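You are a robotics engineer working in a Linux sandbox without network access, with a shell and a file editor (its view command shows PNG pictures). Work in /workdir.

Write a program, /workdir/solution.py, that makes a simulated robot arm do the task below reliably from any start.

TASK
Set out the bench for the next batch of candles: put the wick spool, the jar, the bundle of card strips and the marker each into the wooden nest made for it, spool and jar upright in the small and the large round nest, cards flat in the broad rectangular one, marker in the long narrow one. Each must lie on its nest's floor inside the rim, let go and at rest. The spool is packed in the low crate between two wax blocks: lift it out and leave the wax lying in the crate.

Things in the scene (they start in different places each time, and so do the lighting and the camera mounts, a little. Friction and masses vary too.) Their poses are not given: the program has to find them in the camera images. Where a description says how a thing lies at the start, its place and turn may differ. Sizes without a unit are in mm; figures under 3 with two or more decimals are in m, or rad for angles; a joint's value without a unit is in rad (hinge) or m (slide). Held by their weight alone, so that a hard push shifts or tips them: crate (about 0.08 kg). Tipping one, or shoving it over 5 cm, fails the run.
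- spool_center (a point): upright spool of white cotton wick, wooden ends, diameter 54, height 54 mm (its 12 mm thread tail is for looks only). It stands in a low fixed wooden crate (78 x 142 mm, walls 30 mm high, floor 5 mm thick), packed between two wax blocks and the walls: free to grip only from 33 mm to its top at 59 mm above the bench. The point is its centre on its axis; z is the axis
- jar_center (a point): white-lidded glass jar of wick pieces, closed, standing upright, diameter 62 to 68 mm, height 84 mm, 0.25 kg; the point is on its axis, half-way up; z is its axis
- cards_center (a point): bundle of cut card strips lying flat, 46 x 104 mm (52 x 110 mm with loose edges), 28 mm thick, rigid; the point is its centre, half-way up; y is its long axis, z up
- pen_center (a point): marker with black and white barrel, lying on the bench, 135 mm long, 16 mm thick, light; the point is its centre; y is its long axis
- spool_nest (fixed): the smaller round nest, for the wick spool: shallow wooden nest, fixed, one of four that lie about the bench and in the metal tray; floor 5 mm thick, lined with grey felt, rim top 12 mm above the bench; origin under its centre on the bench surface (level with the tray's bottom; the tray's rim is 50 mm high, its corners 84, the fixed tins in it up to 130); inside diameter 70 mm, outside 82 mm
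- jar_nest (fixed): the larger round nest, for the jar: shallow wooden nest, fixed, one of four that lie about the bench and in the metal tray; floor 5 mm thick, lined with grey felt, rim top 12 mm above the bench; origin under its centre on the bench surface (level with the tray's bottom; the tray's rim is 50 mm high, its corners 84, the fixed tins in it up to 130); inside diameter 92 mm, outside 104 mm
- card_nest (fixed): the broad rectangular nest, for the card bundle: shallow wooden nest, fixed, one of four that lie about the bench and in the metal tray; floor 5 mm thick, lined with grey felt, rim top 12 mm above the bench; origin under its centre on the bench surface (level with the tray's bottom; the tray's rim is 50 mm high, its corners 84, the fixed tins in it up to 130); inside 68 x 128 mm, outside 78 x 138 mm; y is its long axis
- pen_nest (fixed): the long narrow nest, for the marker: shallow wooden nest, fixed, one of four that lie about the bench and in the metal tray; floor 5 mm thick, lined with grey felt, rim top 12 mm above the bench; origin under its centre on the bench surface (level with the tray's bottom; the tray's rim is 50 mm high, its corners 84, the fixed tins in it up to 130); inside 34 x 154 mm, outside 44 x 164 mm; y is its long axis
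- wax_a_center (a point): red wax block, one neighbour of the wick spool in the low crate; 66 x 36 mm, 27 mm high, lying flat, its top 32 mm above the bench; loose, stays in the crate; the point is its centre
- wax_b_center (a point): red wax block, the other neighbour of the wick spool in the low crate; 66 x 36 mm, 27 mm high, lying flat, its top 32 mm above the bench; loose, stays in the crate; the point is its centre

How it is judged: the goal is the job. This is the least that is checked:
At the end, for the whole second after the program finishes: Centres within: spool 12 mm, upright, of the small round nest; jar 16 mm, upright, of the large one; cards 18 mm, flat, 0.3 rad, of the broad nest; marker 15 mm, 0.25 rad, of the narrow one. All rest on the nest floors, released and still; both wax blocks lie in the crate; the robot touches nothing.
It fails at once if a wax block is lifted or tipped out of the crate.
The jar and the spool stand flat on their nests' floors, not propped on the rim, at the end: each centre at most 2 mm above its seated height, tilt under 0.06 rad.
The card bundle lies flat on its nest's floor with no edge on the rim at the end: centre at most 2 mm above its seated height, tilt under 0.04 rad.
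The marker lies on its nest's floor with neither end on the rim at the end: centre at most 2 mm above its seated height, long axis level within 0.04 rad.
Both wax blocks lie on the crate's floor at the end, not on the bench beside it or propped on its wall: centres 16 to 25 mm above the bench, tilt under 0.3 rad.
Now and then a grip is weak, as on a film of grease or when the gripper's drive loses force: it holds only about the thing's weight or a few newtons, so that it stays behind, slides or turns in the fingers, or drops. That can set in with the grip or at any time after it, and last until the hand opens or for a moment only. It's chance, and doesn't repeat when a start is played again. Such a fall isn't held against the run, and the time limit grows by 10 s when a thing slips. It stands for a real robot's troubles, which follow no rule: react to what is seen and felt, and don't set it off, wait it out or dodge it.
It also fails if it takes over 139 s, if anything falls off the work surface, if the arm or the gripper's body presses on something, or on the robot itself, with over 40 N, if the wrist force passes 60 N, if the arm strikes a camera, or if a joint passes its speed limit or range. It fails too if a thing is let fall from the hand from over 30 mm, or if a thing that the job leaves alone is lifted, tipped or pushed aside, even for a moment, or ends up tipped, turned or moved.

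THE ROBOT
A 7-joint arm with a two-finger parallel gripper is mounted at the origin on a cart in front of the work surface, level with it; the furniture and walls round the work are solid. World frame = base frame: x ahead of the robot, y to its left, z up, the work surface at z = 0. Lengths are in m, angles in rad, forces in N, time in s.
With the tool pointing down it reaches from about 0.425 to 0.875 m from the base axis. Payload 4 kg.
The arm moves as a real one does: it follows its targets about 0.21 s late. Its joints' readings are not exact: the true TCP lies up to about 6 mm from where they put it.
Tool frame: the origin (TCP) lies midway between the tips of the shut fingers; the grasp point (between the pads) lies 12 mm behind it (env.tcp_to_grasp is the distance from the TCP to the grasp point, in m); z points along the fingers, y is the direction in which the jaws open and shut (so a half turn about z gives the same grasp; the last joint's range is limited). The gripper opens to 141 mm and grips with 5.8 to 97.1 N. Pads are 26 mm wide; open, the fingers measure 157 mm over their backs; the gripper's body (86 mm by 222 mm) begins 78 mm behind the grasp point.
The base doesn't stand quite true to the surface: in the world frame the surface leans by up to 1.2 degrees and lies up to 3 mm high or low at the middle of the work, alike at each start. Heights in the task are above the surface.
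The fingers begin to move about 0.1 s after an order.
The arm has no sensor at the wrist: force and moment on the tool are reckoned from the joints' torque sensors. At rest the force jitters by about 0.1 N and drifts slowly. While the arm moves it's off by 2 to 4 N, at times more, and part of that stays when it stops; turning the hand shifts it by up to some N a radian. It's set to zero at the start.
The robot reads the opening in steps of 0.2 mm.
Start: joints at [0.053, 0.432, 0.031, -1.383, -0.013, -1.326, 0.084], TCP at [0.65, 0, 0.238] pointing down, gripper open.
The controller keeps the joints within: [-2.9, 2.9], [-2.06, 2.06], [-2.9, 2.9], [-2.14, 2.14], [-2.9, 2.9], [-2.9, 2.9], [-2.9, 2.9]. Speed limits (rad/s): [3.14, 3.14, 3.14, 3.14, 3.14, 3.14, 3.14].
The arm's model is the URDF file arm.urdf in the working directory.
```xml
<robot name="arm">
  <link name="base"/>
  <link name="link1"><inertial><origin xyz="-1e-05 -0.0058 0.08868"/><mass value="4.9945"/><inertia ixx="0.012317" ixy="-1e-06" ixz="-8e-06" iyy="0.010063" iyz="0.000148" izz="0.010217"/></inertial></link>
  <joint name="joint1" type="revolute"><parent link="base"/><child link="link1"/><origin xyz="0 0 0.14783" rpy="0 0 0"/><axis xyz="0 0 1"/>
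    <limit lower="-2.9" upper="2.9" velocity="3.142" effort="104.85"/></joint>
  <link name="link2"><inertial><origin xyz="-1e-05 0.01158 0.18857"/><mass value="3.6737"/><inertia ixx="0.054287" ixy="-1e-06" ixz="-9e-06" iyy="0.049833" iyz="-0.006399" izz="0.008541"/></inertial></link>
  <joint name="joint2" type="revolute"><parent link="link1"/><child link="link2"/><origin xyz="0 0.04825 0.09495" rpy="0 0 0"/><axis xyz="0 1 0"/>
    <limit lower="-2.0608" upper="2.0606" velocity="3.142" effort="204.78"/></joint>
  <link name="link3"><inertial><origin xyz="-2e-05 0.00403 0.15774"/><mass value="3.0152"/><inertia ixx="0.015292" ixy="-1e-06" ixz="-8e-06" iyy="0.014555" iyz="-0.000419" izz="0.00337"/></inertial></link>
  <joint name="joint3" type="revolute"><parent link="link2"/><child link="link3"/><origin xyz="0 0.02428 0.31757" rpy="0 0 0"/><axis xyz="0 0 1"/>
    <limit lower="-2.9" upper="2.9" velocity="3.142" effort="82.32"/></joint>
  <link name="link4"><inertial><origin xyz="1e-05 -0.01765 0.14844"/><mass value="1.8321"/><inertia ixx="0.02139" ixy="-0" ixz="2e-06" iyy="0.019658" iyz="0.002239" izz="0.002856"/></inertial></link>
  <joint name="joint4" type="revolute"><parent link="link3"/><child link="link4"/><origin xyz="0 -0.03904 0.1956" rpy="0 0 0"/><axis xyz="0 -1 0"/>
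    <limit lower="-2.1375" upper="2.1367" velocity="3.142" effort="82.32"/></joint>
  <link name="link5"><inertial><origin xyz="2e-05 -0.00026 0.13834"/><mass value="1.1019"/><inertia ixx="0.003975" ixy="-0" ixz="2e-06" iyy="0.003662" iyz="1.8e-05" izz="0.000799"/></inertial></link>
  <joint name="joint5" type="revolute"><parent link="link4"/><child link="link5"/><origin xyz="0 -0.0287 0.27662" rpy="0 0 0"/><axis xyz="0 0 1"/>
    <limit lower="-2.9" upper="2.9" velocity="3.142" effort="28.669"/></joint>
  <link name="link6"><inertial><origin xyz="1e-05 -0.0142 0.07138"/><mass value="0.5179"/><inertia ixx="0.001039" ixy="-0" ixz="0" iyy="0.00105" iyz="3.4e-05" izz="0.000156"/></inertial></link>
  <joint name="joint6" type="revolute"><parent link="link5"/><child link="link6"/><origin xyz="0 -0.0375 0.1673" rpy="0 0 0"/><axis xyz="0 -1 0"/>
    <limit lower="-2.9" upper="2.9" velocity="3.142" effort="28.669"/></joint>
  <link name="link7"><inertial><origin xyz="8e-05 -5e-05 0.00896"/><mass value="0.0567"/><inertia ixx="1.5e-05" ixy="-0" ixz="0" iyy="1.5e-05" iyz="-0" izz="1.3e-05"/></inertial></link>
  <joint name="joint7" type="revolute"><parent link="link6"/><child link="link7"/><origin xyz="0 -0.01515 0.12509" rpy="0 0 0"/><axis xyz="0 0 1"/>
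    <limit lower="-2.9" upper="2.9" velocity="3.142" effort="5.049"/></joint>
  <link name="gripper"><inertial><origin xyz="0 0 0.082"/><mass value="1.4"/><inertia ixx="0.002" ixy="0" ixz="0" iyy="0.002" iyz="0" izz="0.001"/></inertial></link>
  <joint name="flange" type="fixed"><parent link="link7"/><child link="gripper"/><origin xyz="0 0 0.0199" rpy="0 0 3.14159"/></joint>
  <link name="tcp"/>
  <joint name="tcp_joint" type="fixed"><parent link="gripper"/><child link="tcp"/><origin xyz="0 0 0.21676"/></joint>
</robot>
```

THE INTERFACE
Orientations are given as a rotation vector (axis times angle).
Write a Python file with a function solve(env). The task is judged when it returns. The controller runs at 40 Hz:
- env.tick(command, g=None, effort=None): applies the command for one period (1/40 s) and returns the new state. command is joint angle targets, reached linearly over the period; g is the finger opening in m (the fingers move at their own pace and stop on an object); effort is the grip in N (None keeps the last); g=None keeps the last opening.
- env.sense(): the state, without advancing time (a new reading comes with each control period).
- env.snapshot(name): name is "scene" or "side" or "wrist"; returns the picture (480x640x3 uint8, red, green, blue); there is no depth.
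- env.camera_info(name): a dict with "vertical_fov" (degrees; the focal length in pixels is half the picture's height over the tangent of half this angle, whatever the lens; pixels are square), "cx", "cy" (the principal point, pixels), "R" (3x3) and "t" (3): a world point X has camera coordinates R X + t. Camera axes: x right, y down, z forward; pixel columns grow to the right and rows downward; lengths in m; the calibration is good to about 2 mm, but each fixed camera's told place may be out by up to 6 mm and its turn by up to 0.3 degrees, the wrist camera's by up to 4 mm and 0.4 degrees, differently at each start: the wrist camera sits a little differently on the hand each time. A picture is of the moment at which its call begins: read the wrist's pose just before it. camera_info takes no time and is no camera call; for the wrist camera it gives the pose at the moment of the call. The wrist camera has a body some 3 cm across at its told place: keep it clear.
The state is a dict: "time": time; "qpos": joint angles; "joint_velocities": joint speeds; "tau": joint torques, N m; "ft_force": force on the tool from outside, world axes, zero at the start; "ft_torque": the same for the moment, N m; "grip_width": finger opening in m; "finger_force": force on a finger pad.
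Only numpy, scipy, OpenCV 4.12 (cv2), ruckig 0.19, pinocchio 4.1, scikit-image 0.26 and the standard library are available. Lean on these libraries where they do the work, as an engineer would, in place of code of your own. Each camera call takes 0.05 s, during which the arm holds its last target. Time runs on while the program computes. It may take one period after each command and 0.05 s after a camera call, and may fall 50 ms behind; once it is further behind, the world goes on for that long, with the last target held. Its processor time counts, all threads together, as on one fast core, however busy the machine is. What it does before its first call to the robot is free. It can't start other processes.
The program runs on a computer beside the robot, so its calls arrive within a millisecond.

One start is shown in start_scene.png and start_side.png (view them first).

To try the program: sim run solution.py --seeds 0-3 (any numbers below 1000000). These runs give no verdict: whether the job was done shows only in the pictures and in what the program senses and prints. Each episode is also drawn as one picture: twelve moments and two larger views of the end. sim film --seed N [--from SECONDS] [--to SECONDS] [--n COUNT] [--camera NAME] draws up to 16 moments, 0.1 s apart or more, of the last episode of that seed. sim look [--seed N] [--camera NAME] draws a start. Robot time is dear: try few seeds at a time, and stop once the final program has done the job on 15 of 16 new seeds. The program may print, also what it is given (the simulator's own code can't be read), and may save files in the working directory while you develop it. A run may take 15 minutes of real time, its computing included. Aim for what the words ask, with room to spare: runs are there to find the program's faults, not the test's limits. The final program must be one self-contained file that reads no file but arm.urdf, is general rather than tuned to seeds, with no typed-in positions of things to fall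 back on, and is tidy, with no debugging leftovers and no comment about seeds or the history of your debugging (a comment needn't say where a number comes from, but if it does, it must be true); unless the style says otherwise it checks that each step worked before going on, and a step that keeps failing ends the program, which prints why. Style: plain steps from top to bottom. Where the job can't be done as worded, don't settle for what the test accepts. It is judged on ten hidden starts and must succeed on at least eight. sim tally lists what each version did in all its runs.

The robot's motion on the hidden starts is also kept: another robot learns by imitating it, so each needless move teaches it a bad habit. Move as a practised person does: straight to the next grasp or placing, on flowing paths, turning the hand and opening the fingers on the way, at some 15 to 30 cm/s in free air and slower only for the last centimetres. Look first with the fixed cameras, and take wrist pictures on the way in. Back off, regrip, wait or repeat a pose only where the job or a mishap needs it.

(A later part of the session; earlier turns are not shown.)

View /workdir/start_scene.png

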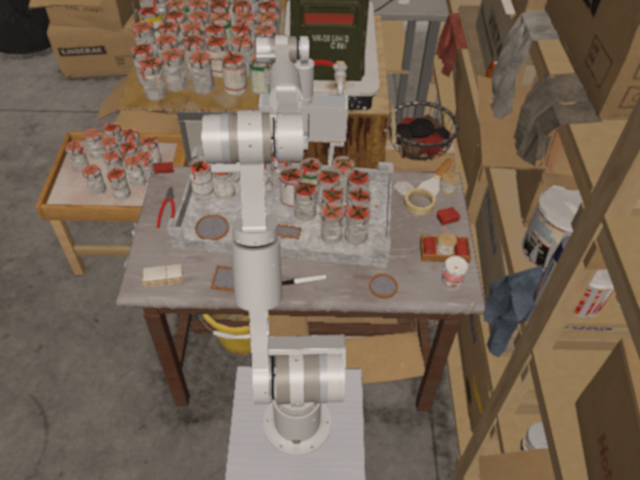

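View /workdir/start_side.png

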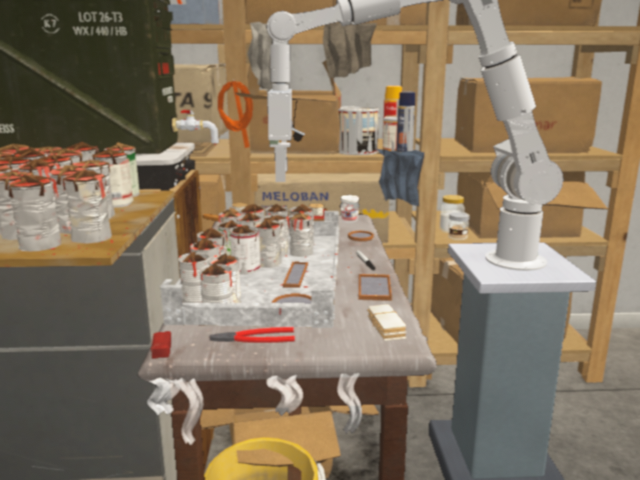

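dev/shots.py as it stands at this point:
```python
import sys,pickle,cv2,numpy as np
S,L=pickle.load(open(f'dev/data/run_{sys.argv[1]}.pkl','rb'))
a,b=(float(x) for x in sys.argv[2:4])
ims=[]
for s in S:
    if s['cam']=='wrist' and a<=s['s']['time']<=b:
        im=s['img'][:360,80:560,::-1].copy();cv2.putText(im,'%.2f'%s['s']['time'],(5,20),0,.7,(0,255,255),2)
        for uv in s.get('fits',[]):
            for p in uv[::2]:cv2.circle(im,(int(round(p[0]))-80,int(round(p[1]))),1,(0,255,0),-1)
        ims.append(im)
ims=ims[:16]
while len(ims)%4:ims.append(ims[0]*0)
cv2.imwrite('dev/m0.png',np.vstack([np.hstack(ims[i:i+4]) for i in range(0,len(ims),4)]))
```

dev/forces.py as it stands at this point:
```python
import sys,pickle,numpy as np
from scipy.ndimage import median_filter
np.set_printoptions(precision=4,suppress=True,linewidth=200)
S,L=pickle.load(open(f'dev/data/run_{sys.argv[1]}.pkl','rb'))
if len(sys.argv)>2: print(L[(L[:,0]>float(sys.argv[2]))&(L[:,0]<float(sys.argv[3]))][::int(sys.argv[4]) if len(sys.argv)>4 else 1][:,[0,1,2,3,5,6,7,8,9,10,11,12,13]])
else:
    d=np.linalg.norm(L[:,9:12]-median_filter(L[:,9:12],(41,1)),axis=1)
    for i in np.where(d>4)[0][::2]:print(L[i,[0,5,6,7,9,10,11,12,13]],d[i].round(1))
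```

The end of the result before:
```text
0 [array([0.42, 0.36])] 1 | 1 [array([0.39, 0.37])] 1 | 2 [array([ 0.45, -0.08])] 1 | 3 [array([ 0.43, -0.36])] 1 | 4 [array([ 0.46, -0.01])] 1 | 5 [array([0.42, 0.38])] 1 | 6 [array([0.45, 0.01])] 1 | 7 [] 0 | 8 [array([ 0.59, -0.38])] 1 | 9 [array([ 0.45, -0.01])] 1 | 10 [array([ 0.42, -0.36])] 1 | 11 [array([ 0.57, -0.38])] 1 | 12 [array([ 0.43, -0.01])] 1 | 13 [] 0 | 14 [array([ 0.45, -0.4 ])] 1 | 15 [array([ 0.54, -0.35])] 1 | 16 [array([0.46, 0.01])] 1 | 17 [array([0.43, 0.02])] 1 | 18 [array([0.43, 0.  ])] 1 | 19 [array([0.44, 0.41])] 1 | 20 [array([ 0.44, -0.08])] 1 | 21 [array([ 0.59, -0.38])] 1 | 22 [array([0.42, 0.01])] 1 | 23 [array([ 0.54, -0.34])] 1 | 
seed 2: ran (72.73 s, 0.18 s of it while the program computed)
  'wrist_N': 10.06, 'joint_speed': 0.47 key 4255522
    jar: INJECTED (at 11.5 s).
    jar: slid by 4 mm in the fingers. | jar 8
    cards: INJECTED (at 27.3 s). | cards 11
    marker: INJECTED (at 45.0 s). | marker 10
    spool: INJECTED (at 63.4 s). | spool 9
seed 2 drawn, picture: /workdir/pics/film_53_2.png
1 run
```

```bash
cd /workdir; python dev/shots.py 4255522 11 23;  mv dev/m0.png dev/m1.png;  python dev/shots.py 4255522 45 56; python -c "
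import cv2,numpy as np;cv2.imwrite('dev/m0.png',np.vstack([cv2.imread('dev/m1.png')[:1080],cv2.imread('dev/m0.png')[:720]]))"; python dev/forces.py 4255522 16 18.6 4
```

View /workdir/dev/m0.png

```text
[[16.0083  0.6367  0.2538  0.0547  0.6357  0.2564  0.0631  1.5746 -1.4689  2.7448 -1.1423  0.0653 19.9998]
 [16.1083  0.6367  0.2538  0.0517  0.6361  0.2557  0.0589  1.5737 -1.7387  2.9498 -1.0846  0.0653 19.9996]
 [16.2083  0.6367  0.2538  0.0506  0.6362  0.2552  0.0553  1.573  -0.8724  2.7129 -1.3745  0.0653 19.9995]
 [16.3083  0.6367  0.2538  0.0498  0.6364  0.2546  0.0528  1.5719 -0.7218  2.4713 -1.518   0.0653 19.9997]
 [16.4083  0.6367  0.2538  0.049   0.6366  0.2541  0.0512  1.5714 -0.7429  2.4376 -1.7747  0.0653 19.9997]
 [16.5083  0.6367  0.2538  0.0482  0.6368  0.2538  0.0501  1.5708 -0.4699  2.4709 -1.7077  0.0653 20.0001]
 [16.6083  0.6367  0.2538  0.0474  0.6368  0.2536  0.0492  1.5705 -0.7225  2.7119 -1.6131  0.0653 19.9997]
 [16.7083  0.6367  0.2538  0.0466  0.6368  0.2535  0.0483  1.5704 -0.6294  2.4926 -1.7338  0.0653 20.0001]
 [16.8083  0.6367  0.2538  0.0458  0.6368  0.2535  0.0475  1.5704 -0.6651  2.2491 -1.8339  0.0653 19.9996]
 [16.9083  0.6367  0.2538  0.045   0.6368  0.2535  0.0466  1.5704 -0.7385  2.088  -1.6226  0.0653 19.9995]
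 [17.0083  0.6367  0.2538  0.0444  0.637   0.2537  0.0462  1.5704 -1.2103  2.4497  1.0787  0.0653 19.9996]
 [17.1083  0.6367  0.2538  0.0463  0.6374  0.2539  0.0461  1.5705 -0.7603  2.8945  0.9157  0.0664  0.105 ]
 [17.2083  0.6367  0.2538  0.0463  0.6373  0.2535  0.0458  1.5705 -0.7106  2.086  -0.3336  0.0762  0.    ]
 [17.3083  0.6367  0.2538  0.0463  0.6373  0.2537  0.0458  1.5706 -1.0164  2.3037 -0.0204  0.0789  0.    ]
 [17.4083  0.6367  0.2538  0.0474  0.6373  0.2536  0.0458  1.5705 -0.96    2.2116 -0.1454  0.0793  0.    ]
 [17.5083  0.6367  0.2538  0.0553  0.6368  0.2534  0.0458  1.5706 -0.5934  2.1983 -0.3704  0.0793  0.    ]
 [17.6583  0.6367  0.2538  0.073   0.6336  0.2518  0.0471  1.5705 -1.1044  1.7869 -1.9829  0.0793  0.    ]
 [17.7583  0.6361  0.2542  0.0909  0.6342  0.2518  0.0573  1.5704 -0.9394  2.143  -1.2343  0.0793  0.    ]
 [17.8583  0.632   0.2566  0.1082  0.6357  0.2525  0.0732  1.5701 -1.3306  2.0646 -0.2927  0.0793  0.    ]
 [17.9583  0.6215  0.2629  0.1215  0.6356  0.253   0.0907  1.5672 -0.6716  1.9902 -0.1338  0.0775  0.    ]
 [18.0583  0.6041  0.2733  0.1282  0.6331  0.253   0.1069  1.5562  1.2357  1.1369  0.1053  0.0762  0.    ]
 [18.1583  0.5818  0.2867  0.1299  0.6228  0.2586  0.1209  1.5464  1.0873  0.7741  1.7892  0.076   0.    ]
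 [18.2583  0.5578  0.301   0.13    0.6051  0.2752  0.1274  1.5428  1.6867  5.6447  0.9635  0.076   0.    ]
 [18.4083  0.5217  0.3225  0.13    0.5685  0.2993  0.1312  1.5305 -0.9782  2.5118  0.2044  0.076   0.    ]
 [18.5083  0.4973  0.335   0.13    0.5447  0.3132  0.132   1.5172 -0.3336  2.4142 -0.145   0.076   0.    ]]
```

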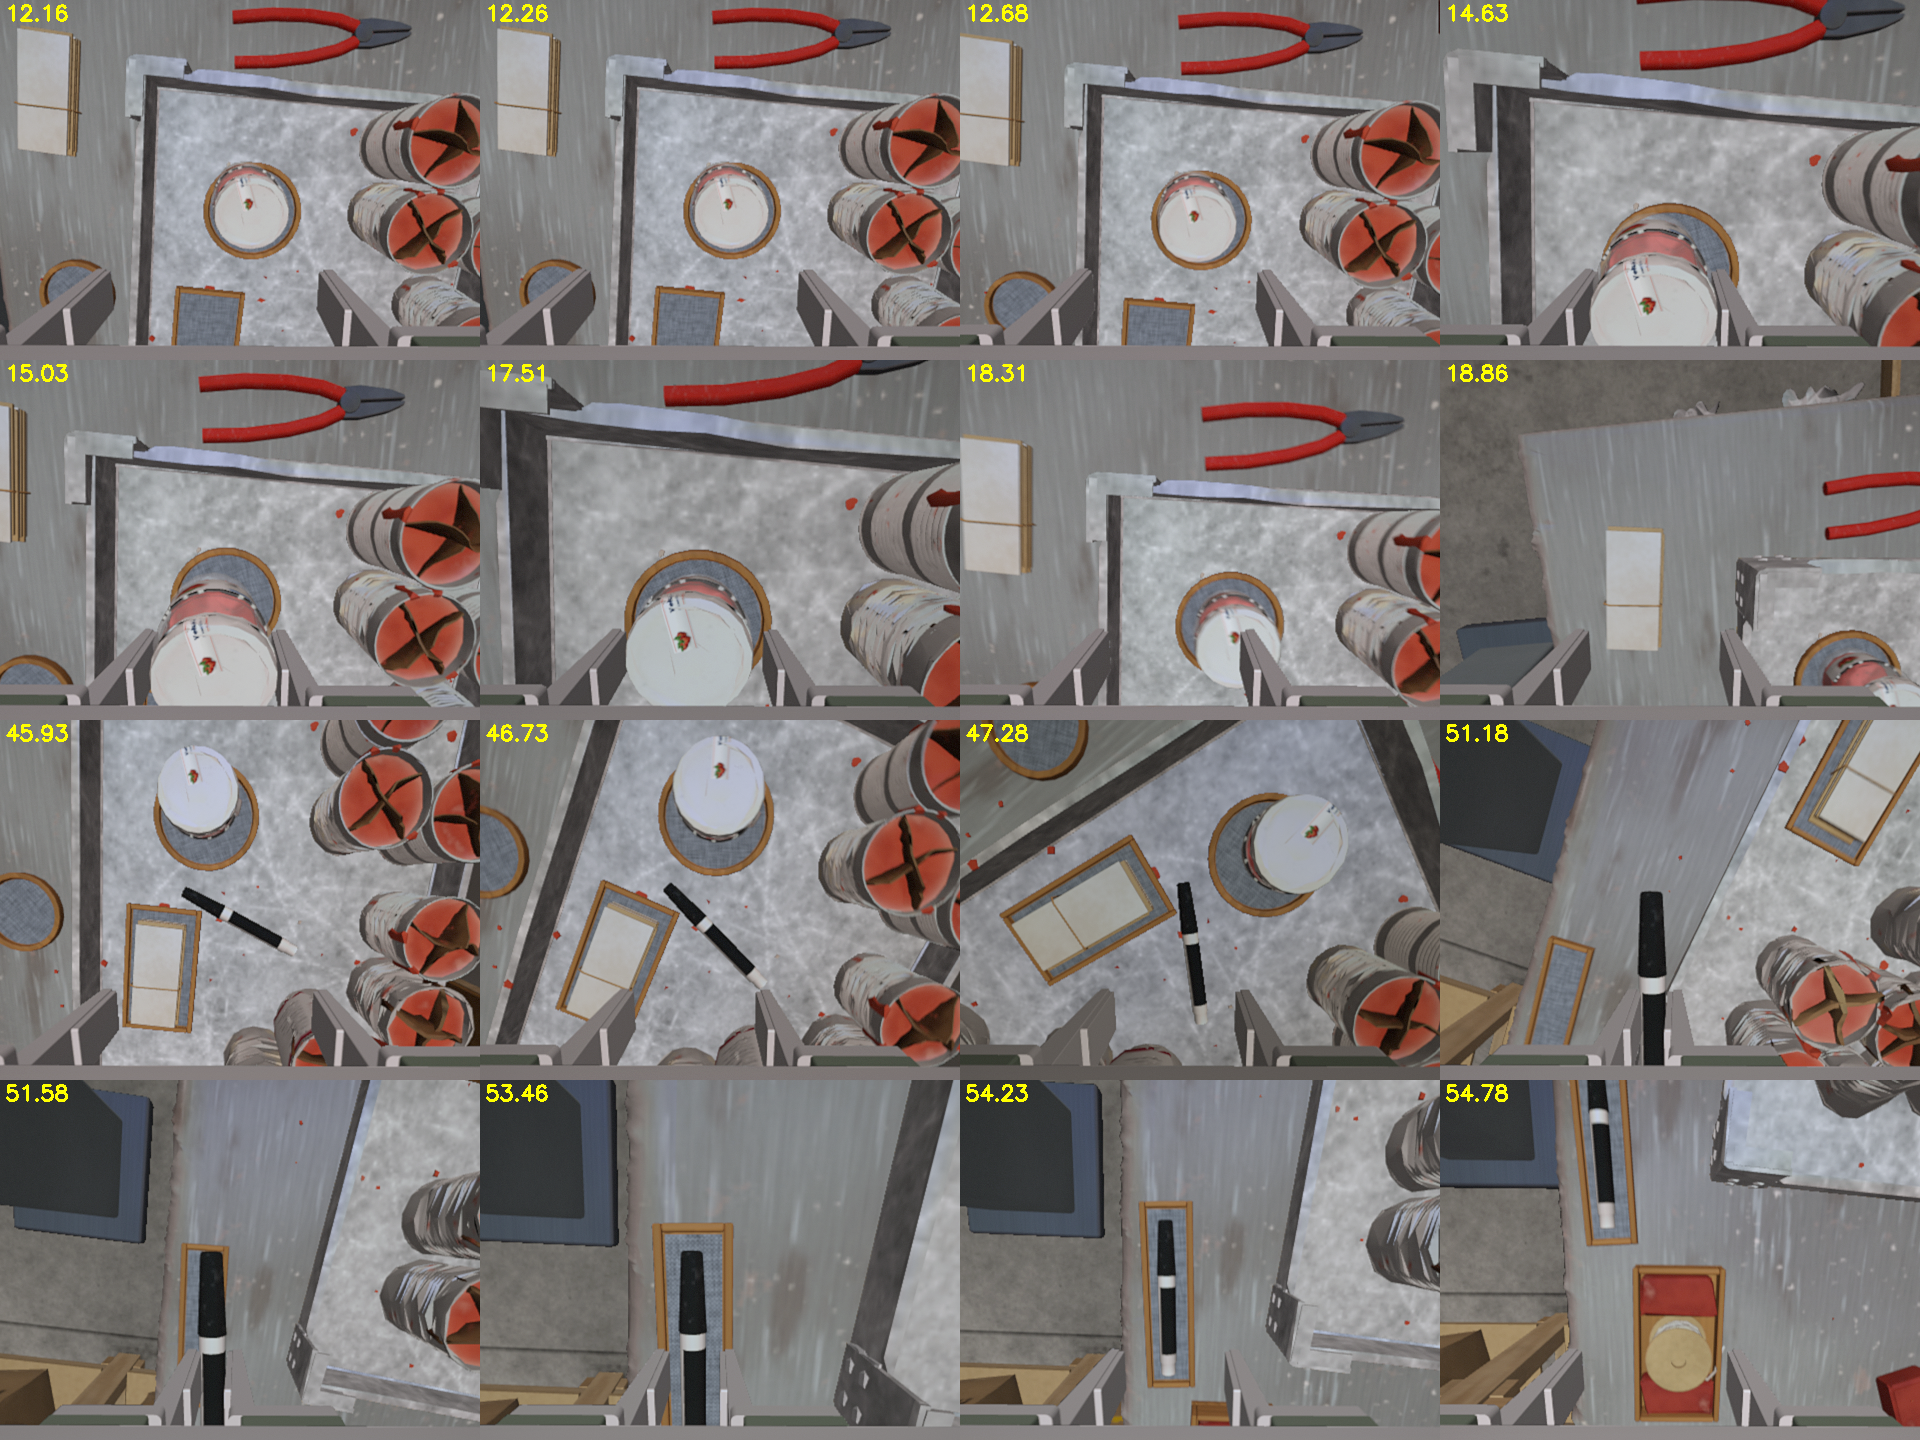

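```bash
cd /workdir; cat > dev/final.sh <<'E'
cd /workdir; sim run solution.py --seeds $1 > dev/out.txt; cat dev/out.txt >> dev/final.txt
grep -v -E "printed" dev/out.txt | sed -E 's/.*\{(.wrist_N.*)\}/  \1/; s/^ *(.*): in its nest, (.*) mm from the rim./@\1 \2/' | tr '\n' '~' | sed 's/~@/ | /g' | tr '~' '\n' | cut -c1-220
E
bash dev/final.sh 200-207
```

```text
seed 200: ran (33.8 s, 0.2 s of it while the program computed)
  'wrist_N': 10.9, 'joint_speed': 0.51 | jar 15 | marker 8 | cards 12 | spool 9
seed 201: ran (33.63 s, 0.21 s of it while the program computed)
  'wrist_N': 10.53, 'joint_speed': 0.33 | jar 15 | spool 9 | cards 11 | marker 10
seed 202: ran (31.94 s, 0.09 s of it while the program computed)
  'wrist_N': 9.79, 'joint_speed': 0.5 | jar 15 | marker 10 | cards 12 | spool 9
seed 203: ran (34.06 s, 0.41 s of it while the program computed)
  'wrist_N': 13.08, 'joint_speed': 0.39 | jar 14 | cards 12 | spool 8 | marker 10
seed 204: ran (32.42 s, 0.17 s of it while the program computed)
  'wrist_N': 12.79, 'joint_speed': 0.46 | jar 16 | spool 8 | cards 11 | marker 8
seed 205: ran (36.38 s, 0.16 s of it while the program computed)
  'wrist_N': 10.85, 'joint_speed': 0.5
    jar: it slipped out of the fingers (at 4.5 s). | jar 16 | cards 11 | spool 8 | marker 8
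seed 206: ran (32.03 s, 0.36 s of it while the program computed)
  'wrist_N': 12.22, 'joint_speed': 0.49 | jar 16 | cards 12 | marker 10 | spool 8
seed 207: ran (31.98 s, 0.21 s of it while the program computed)
  'wrist_N': 15.43, 'joint_speed': 0.57
    jar: slid by 4 mm in the fingers. | jar 15 | marker 10 | spool 8 | cards 12
seed 200 drawn, picture: /workdir/pics/film_61_200.png
seed 201 drawn, picture: /workdir/pics/film_61_201.png
seed 202 drawn, picture: /workdir/pics/film_61_202.png
seed 203 drawn, picture: /workdir/pics/film_61_203.png
seed 204 drawn, picture: /workdir/pics/film_61_204.png
seed 205 drawn, picture: /workdir/pics/film_61_205.png
seed 206 drawn, picture: /workdir/pics/film_61_206.png
seed 207 drawn, picture: /workdir/pics/film_61_207.png
8 run
```

```bash
cd /workdir; bash dev/final.sh 208-215
```

```text
seed 208: ran (34.81 s, 0.28 s of it while the program computed)
  'wrist_N': 14.99, 'joint_speed': 0.47 | jar 15 | spool 8 | marker 10 | cards 11
seed 209: ran (36.73 s, 0.1 s of it while the program computed)
  'wrist_N': 10.22, 'joint_speed': 0.38 | jar 15
    cards: it slipped out of the fingers (at 11.4 s). | cards 12 | spool 7 | marker 9
seed 210: ran (33.67 s, 0.17 s of it while the program computed)
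  'wrist_N': 13.46, 'joint_speed': 0.47 | jar 14 | cards 12 | marker 9 | spool 8
seed 211: ran (32.48 s, 0.08 s of it while the program computed)
  'wrist_N': 13.94, 'joint_speed': 0.53 | jar 15 | cards 11 | spool 9 | marker 10
seed 212: ran (32.65 s, 0.15 s of it while the program computed)
  'wrist_N': 12.78, 'joint_speed': 0.49 | spool 9 | jar 15 | marker 10 | cards 11
seed 213: ran (31.66 s, 0.18 s of it while the program computed)
  'wrist_N': 13.45, 'joint_speed': 0.52 | jar 15 | spool 8 | marker 10 | cards 10
seed 214: ran (30.44 s, 0.12 s of it while the program computed)
  'wrist_N': 9.73, 'joint_speed': 0.53 | jar 14 | spool 8
    marker: slid by 4 mm in the fingers. | marker 9 | cards 11
seed 215: ran (33.05 s, 0.1 s of it while the program computed)
  'wrist_N': 15.53, 'joint_speed': 0.53 | jar 15 | marker 9 | cards 12 | spool 8
seed 208 drawn, picture: /workdir/pics/film_69_208.png
seed 209 drawn, picture: /workdir/pics/film_69_209.png
seed 210 drawn, picture: /workdir/pics/film_69_210.png
seed 211 drawn, picture: /workdir/pics/film_69_211.png
seed 212 drawn, picture: /workdir/pics/film_69_212.png
seed 213 drawn, picture: /workdir/pics/film_69_213.png
seed 214 drawn, picture: /workdir/pics/film_69_214.png
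seed 215 drawn, picture: /workdir/pics/film_69_215.png
8 run
```

```bash
cd /workdir; mkdir -p dev/end; for s in $(seq 200 215); do t=$(grep -E "^seed $s: ran" dev/final.txt | sed -E 's/.*ran \(([0-9.]+) s.*/\1/'); p=$(sim film --seed $s --from $(python -c "print($t-0.15)") --to $t --n 1 --camera scene | awk '{print $2}'); cp $p dev/end/$s.png; done; python - <<'E'
import cv2,numpy as np,glob
print(cv2.imread('dev/end/200.png').shape)
ims=[]
for s in range(200,216):
    f=cv2.imread(glob.glob(f'pics/film_*_{s}.png')[0]);im=cv2.resize(f[675+170:675+350,600+130:600+410],(476,306),interpolation=cv2.INTER_CUBIC);cv2.putText(im,str(s),(5,20),0,.7,(0,255,255),2);ims.append(im)
cv2.imwrite('dev/m0.png',np.vstack([np.hstack(ims[i:i+4]) for i in range(0,16,4)]))
ims=[]
for s in range(200,216):
    f=cv2.imread(f'dev/end/{s}.png');w=f.shape[0]*4//3;f=cv2.resize(f[:,:w],(640,480),interpolation=cv2.INTER_CUBIC);im=cv2.resize(f[150:330,120:500],(636,301),interpolation=cv2.INTER_CUBIC);cv2.putText(im,str(s),(5,20),0,.7,(0,255,255),2);ims.append(im)
ims+=[ims[0]*0]*2
cv2.imwrite('dev/m1.png',np.vstack([np.hstack(ims[i:i+3]) for i in range(0,18,3)]))
E
```

View /workdir/dev/m0.png

View /workdir/dev/m1.png

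```text
(450, 1200, 3)
```

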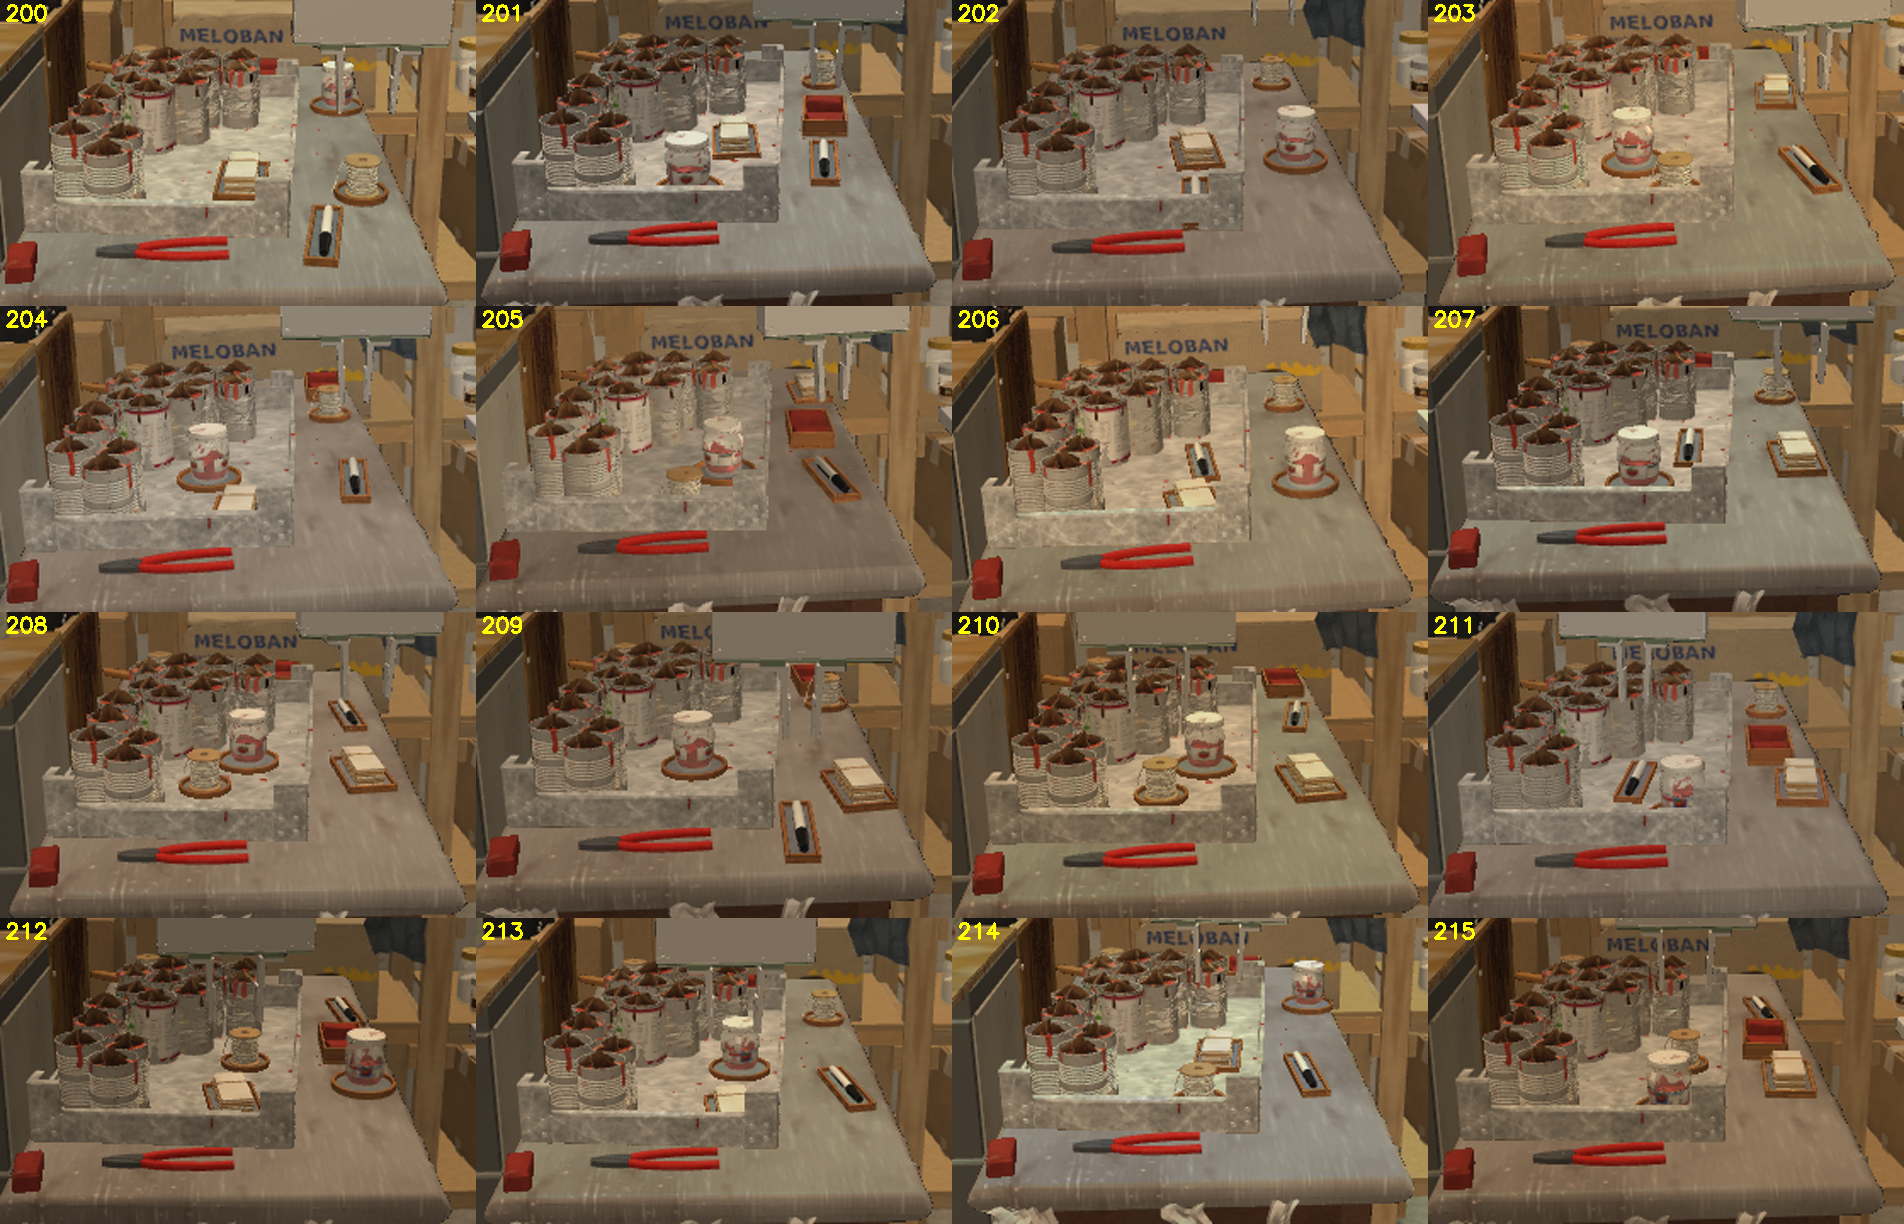

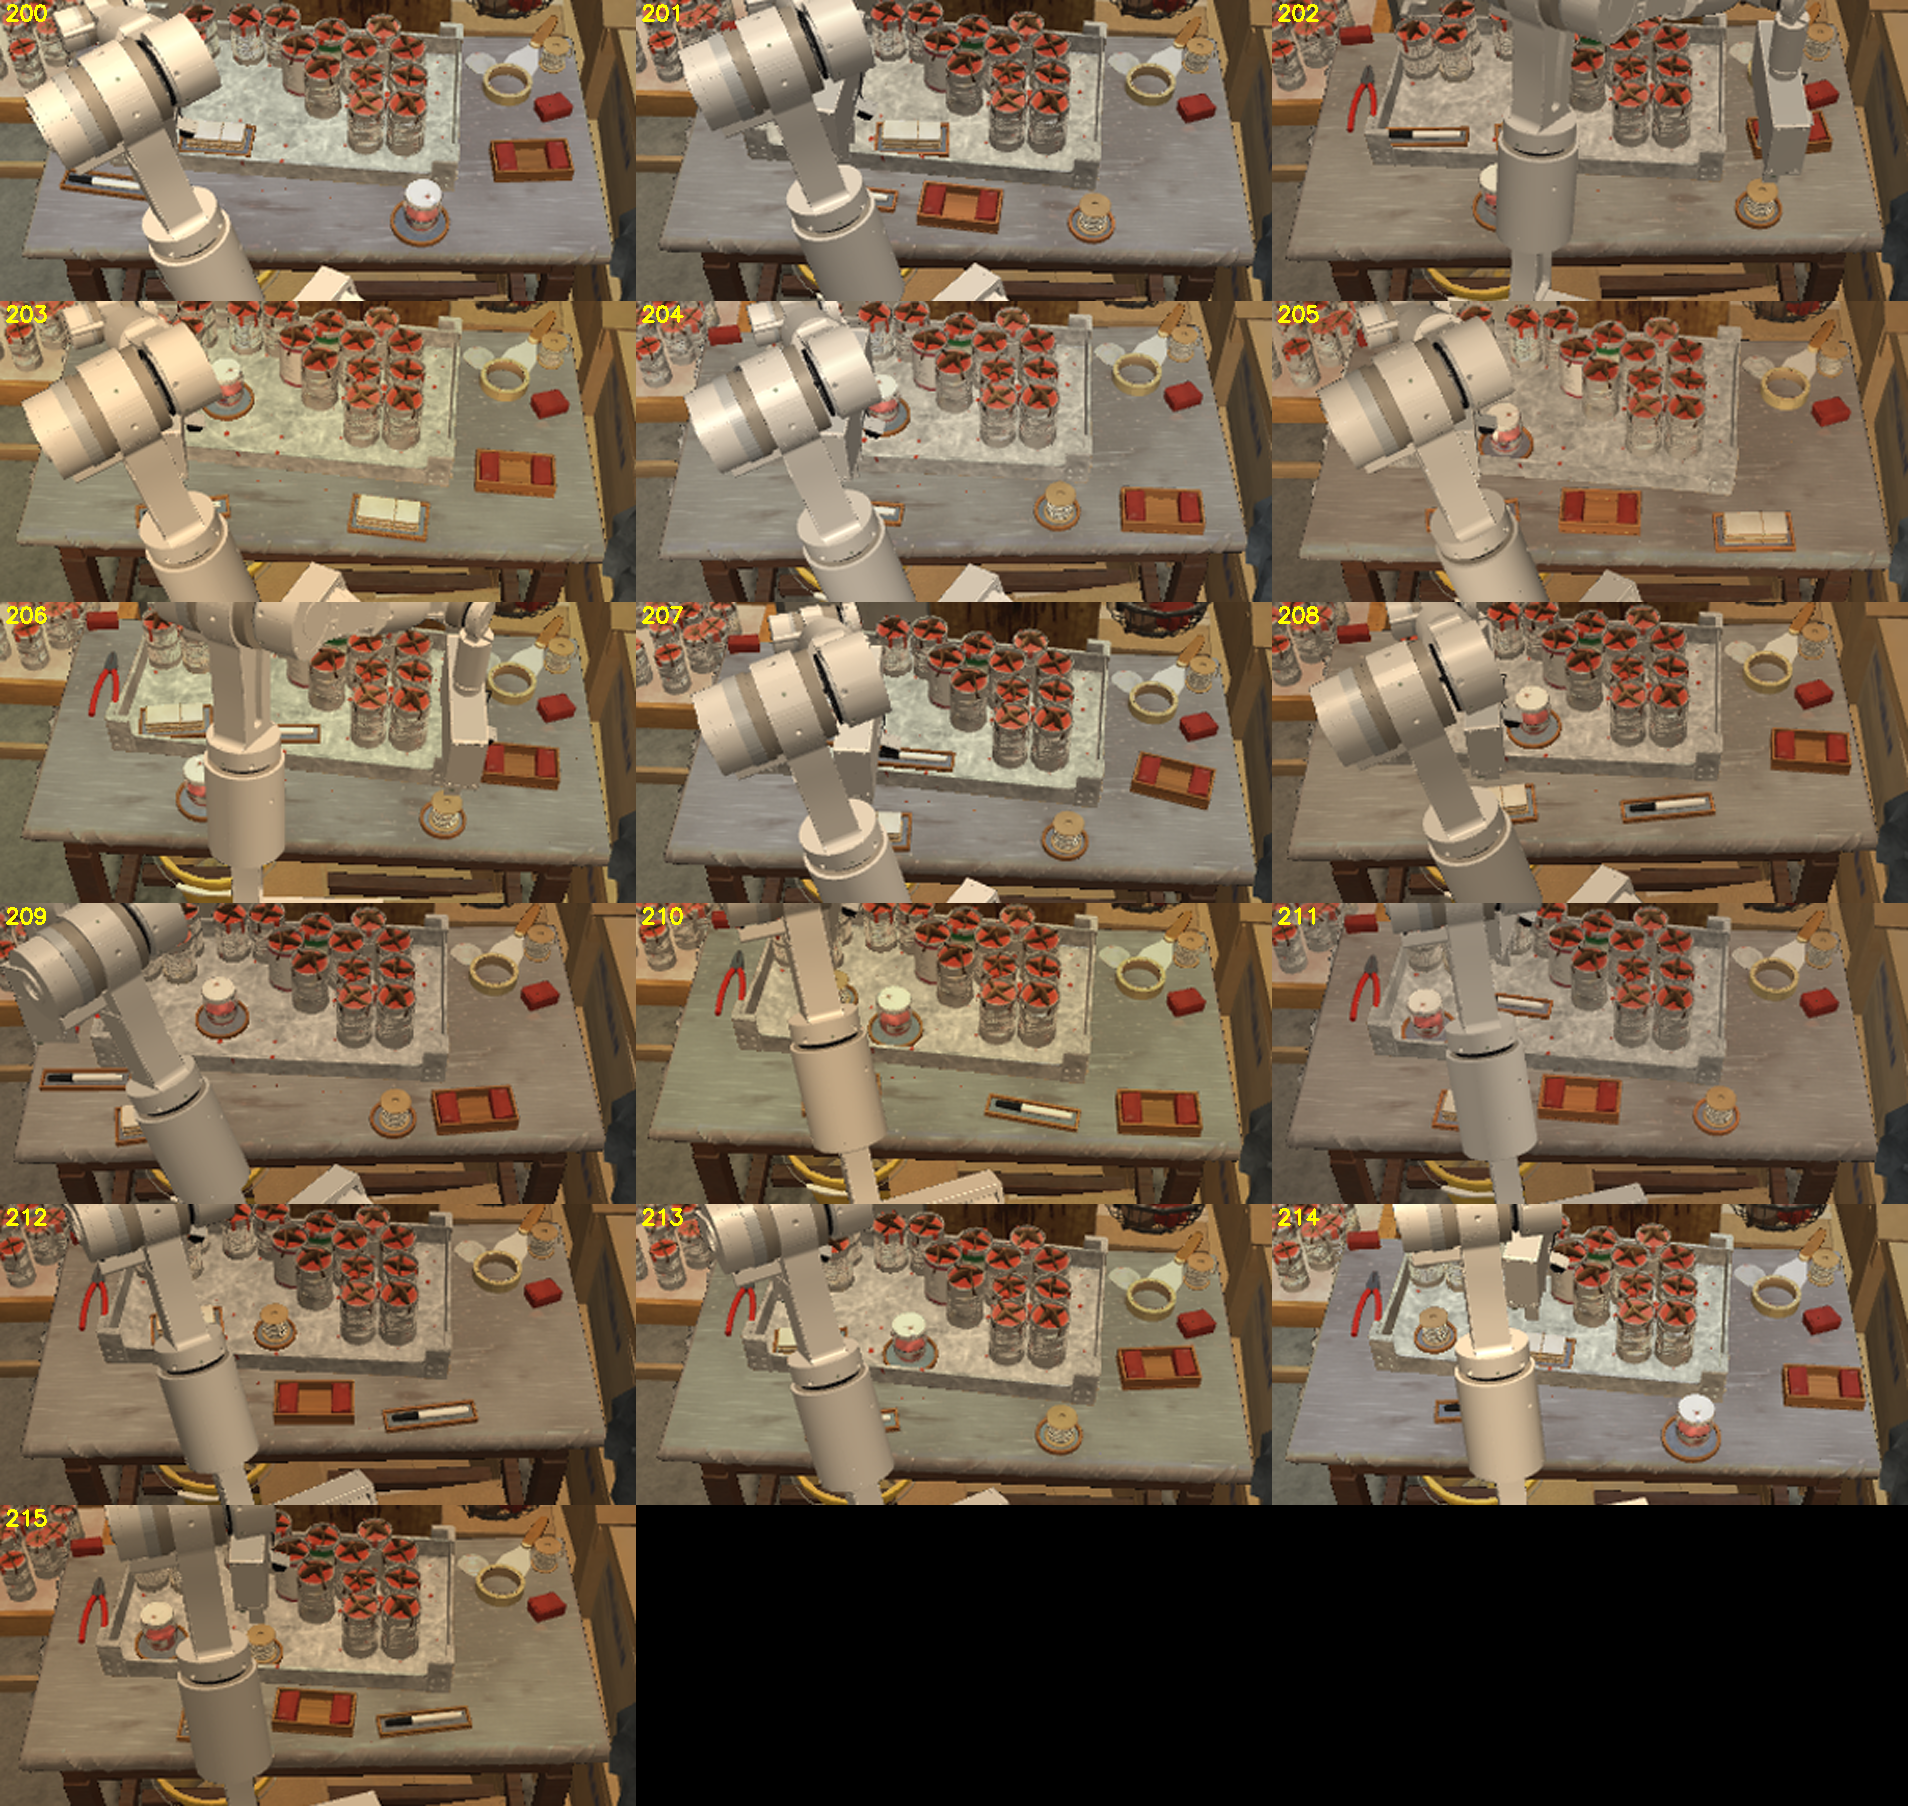

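```bash
cd /workdir; grep -n -i -E "dbg|say\(|seed|pickle|open\(|todo:" solution.py; wc -l solution.py; python - <<'E'
import ast,re
s=open('solution.py').read();t=ast.parse(s)
for n in ast.walk(t):
    if isinstance(n,(ast.FunctionDef,ast.ClassDef)) and len(re.findall(r'\b'+n.name+r'\b',s))<2:print('unused',n.name)
for n in re.findall(r'^([A-Z_]+) =',s,re.M):
    if len(re.findall(r'\b'+n+r'\b',s))<2:print('unused',n)
E
sim tally | tail -20
```

```text
802:        while todo:
809 solution.py
versions 1-1: 2 runs
version 2, dev/survey.py: 1 runs, on seeds 0; peak wrist force 60 N, highest fall 0 mm, largest shift of a thing to be left alone 0 mm
version 3, dev/survey.py: 1 runs, on seeds 0; peak wrist force 28 N, highest fall 0 mm, largest shift of a thing to be left alone 0 mm
version 4, dev/grab.py: 24 runs, on seeds 0-23; peak wrist force 0 N, highest fall 0 mm, largest shift of a thing to be left alone 0 mm
version 5, dev/cur.py: 1 runs, on seeds 1; peak wrist force 3 N, highest fall 2 mm, largest shift of a thing to be left alone 0 mm
version 6, dev/cur.py: 4 runs, on seeds 0,6,15,18; peak wrist force 20 N, highest fall 2 mm, largest shift of a thing to be left alone 0 mm
version 7, dev/cur.py: 4 runs, on seeds 0,5,9,13; peak wrist force 12 N, highest fall 2 mm, largest shift of a thing to be left alone 0 mm
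version 8, dev/cur.py: 6 runs, on seeds 2-4,7-8,23; peak wrist force 16 N, highest fall 2 mm, largest shift of a thing to be left alone 0 mm
version 9, dev/cur.py: 4 runs, on seeds 0,7,100-101; peak wrist force 15 N, highest fall 1 mm, largest shift of a thing to be left alone 0 mm
version 10, dev/cur.py: 4 runs, on seeds 101-104; peak wrist force 13 N, highest fall 2 mm, largest shift of a thing to be left alone 0 mm
version 11, dev/cur.py: 1 runs, on seeds 2; peak wrist force 6 N, highest fall 11 mm, largest shift of a thing to be left alone 0 mm
version 12, dev/cur.py: 1 runs, on seeds 2; peak wrist force 10 N, highest fall 10 mm, largest shift of a thing to be left alone 0 mm
version 13, solution.py as it stands: 16 runs, on seeds 200-215; peak wrist force 16 N, highest fall 2 mm, largest shift of a thing to be left alone 0 mm
```

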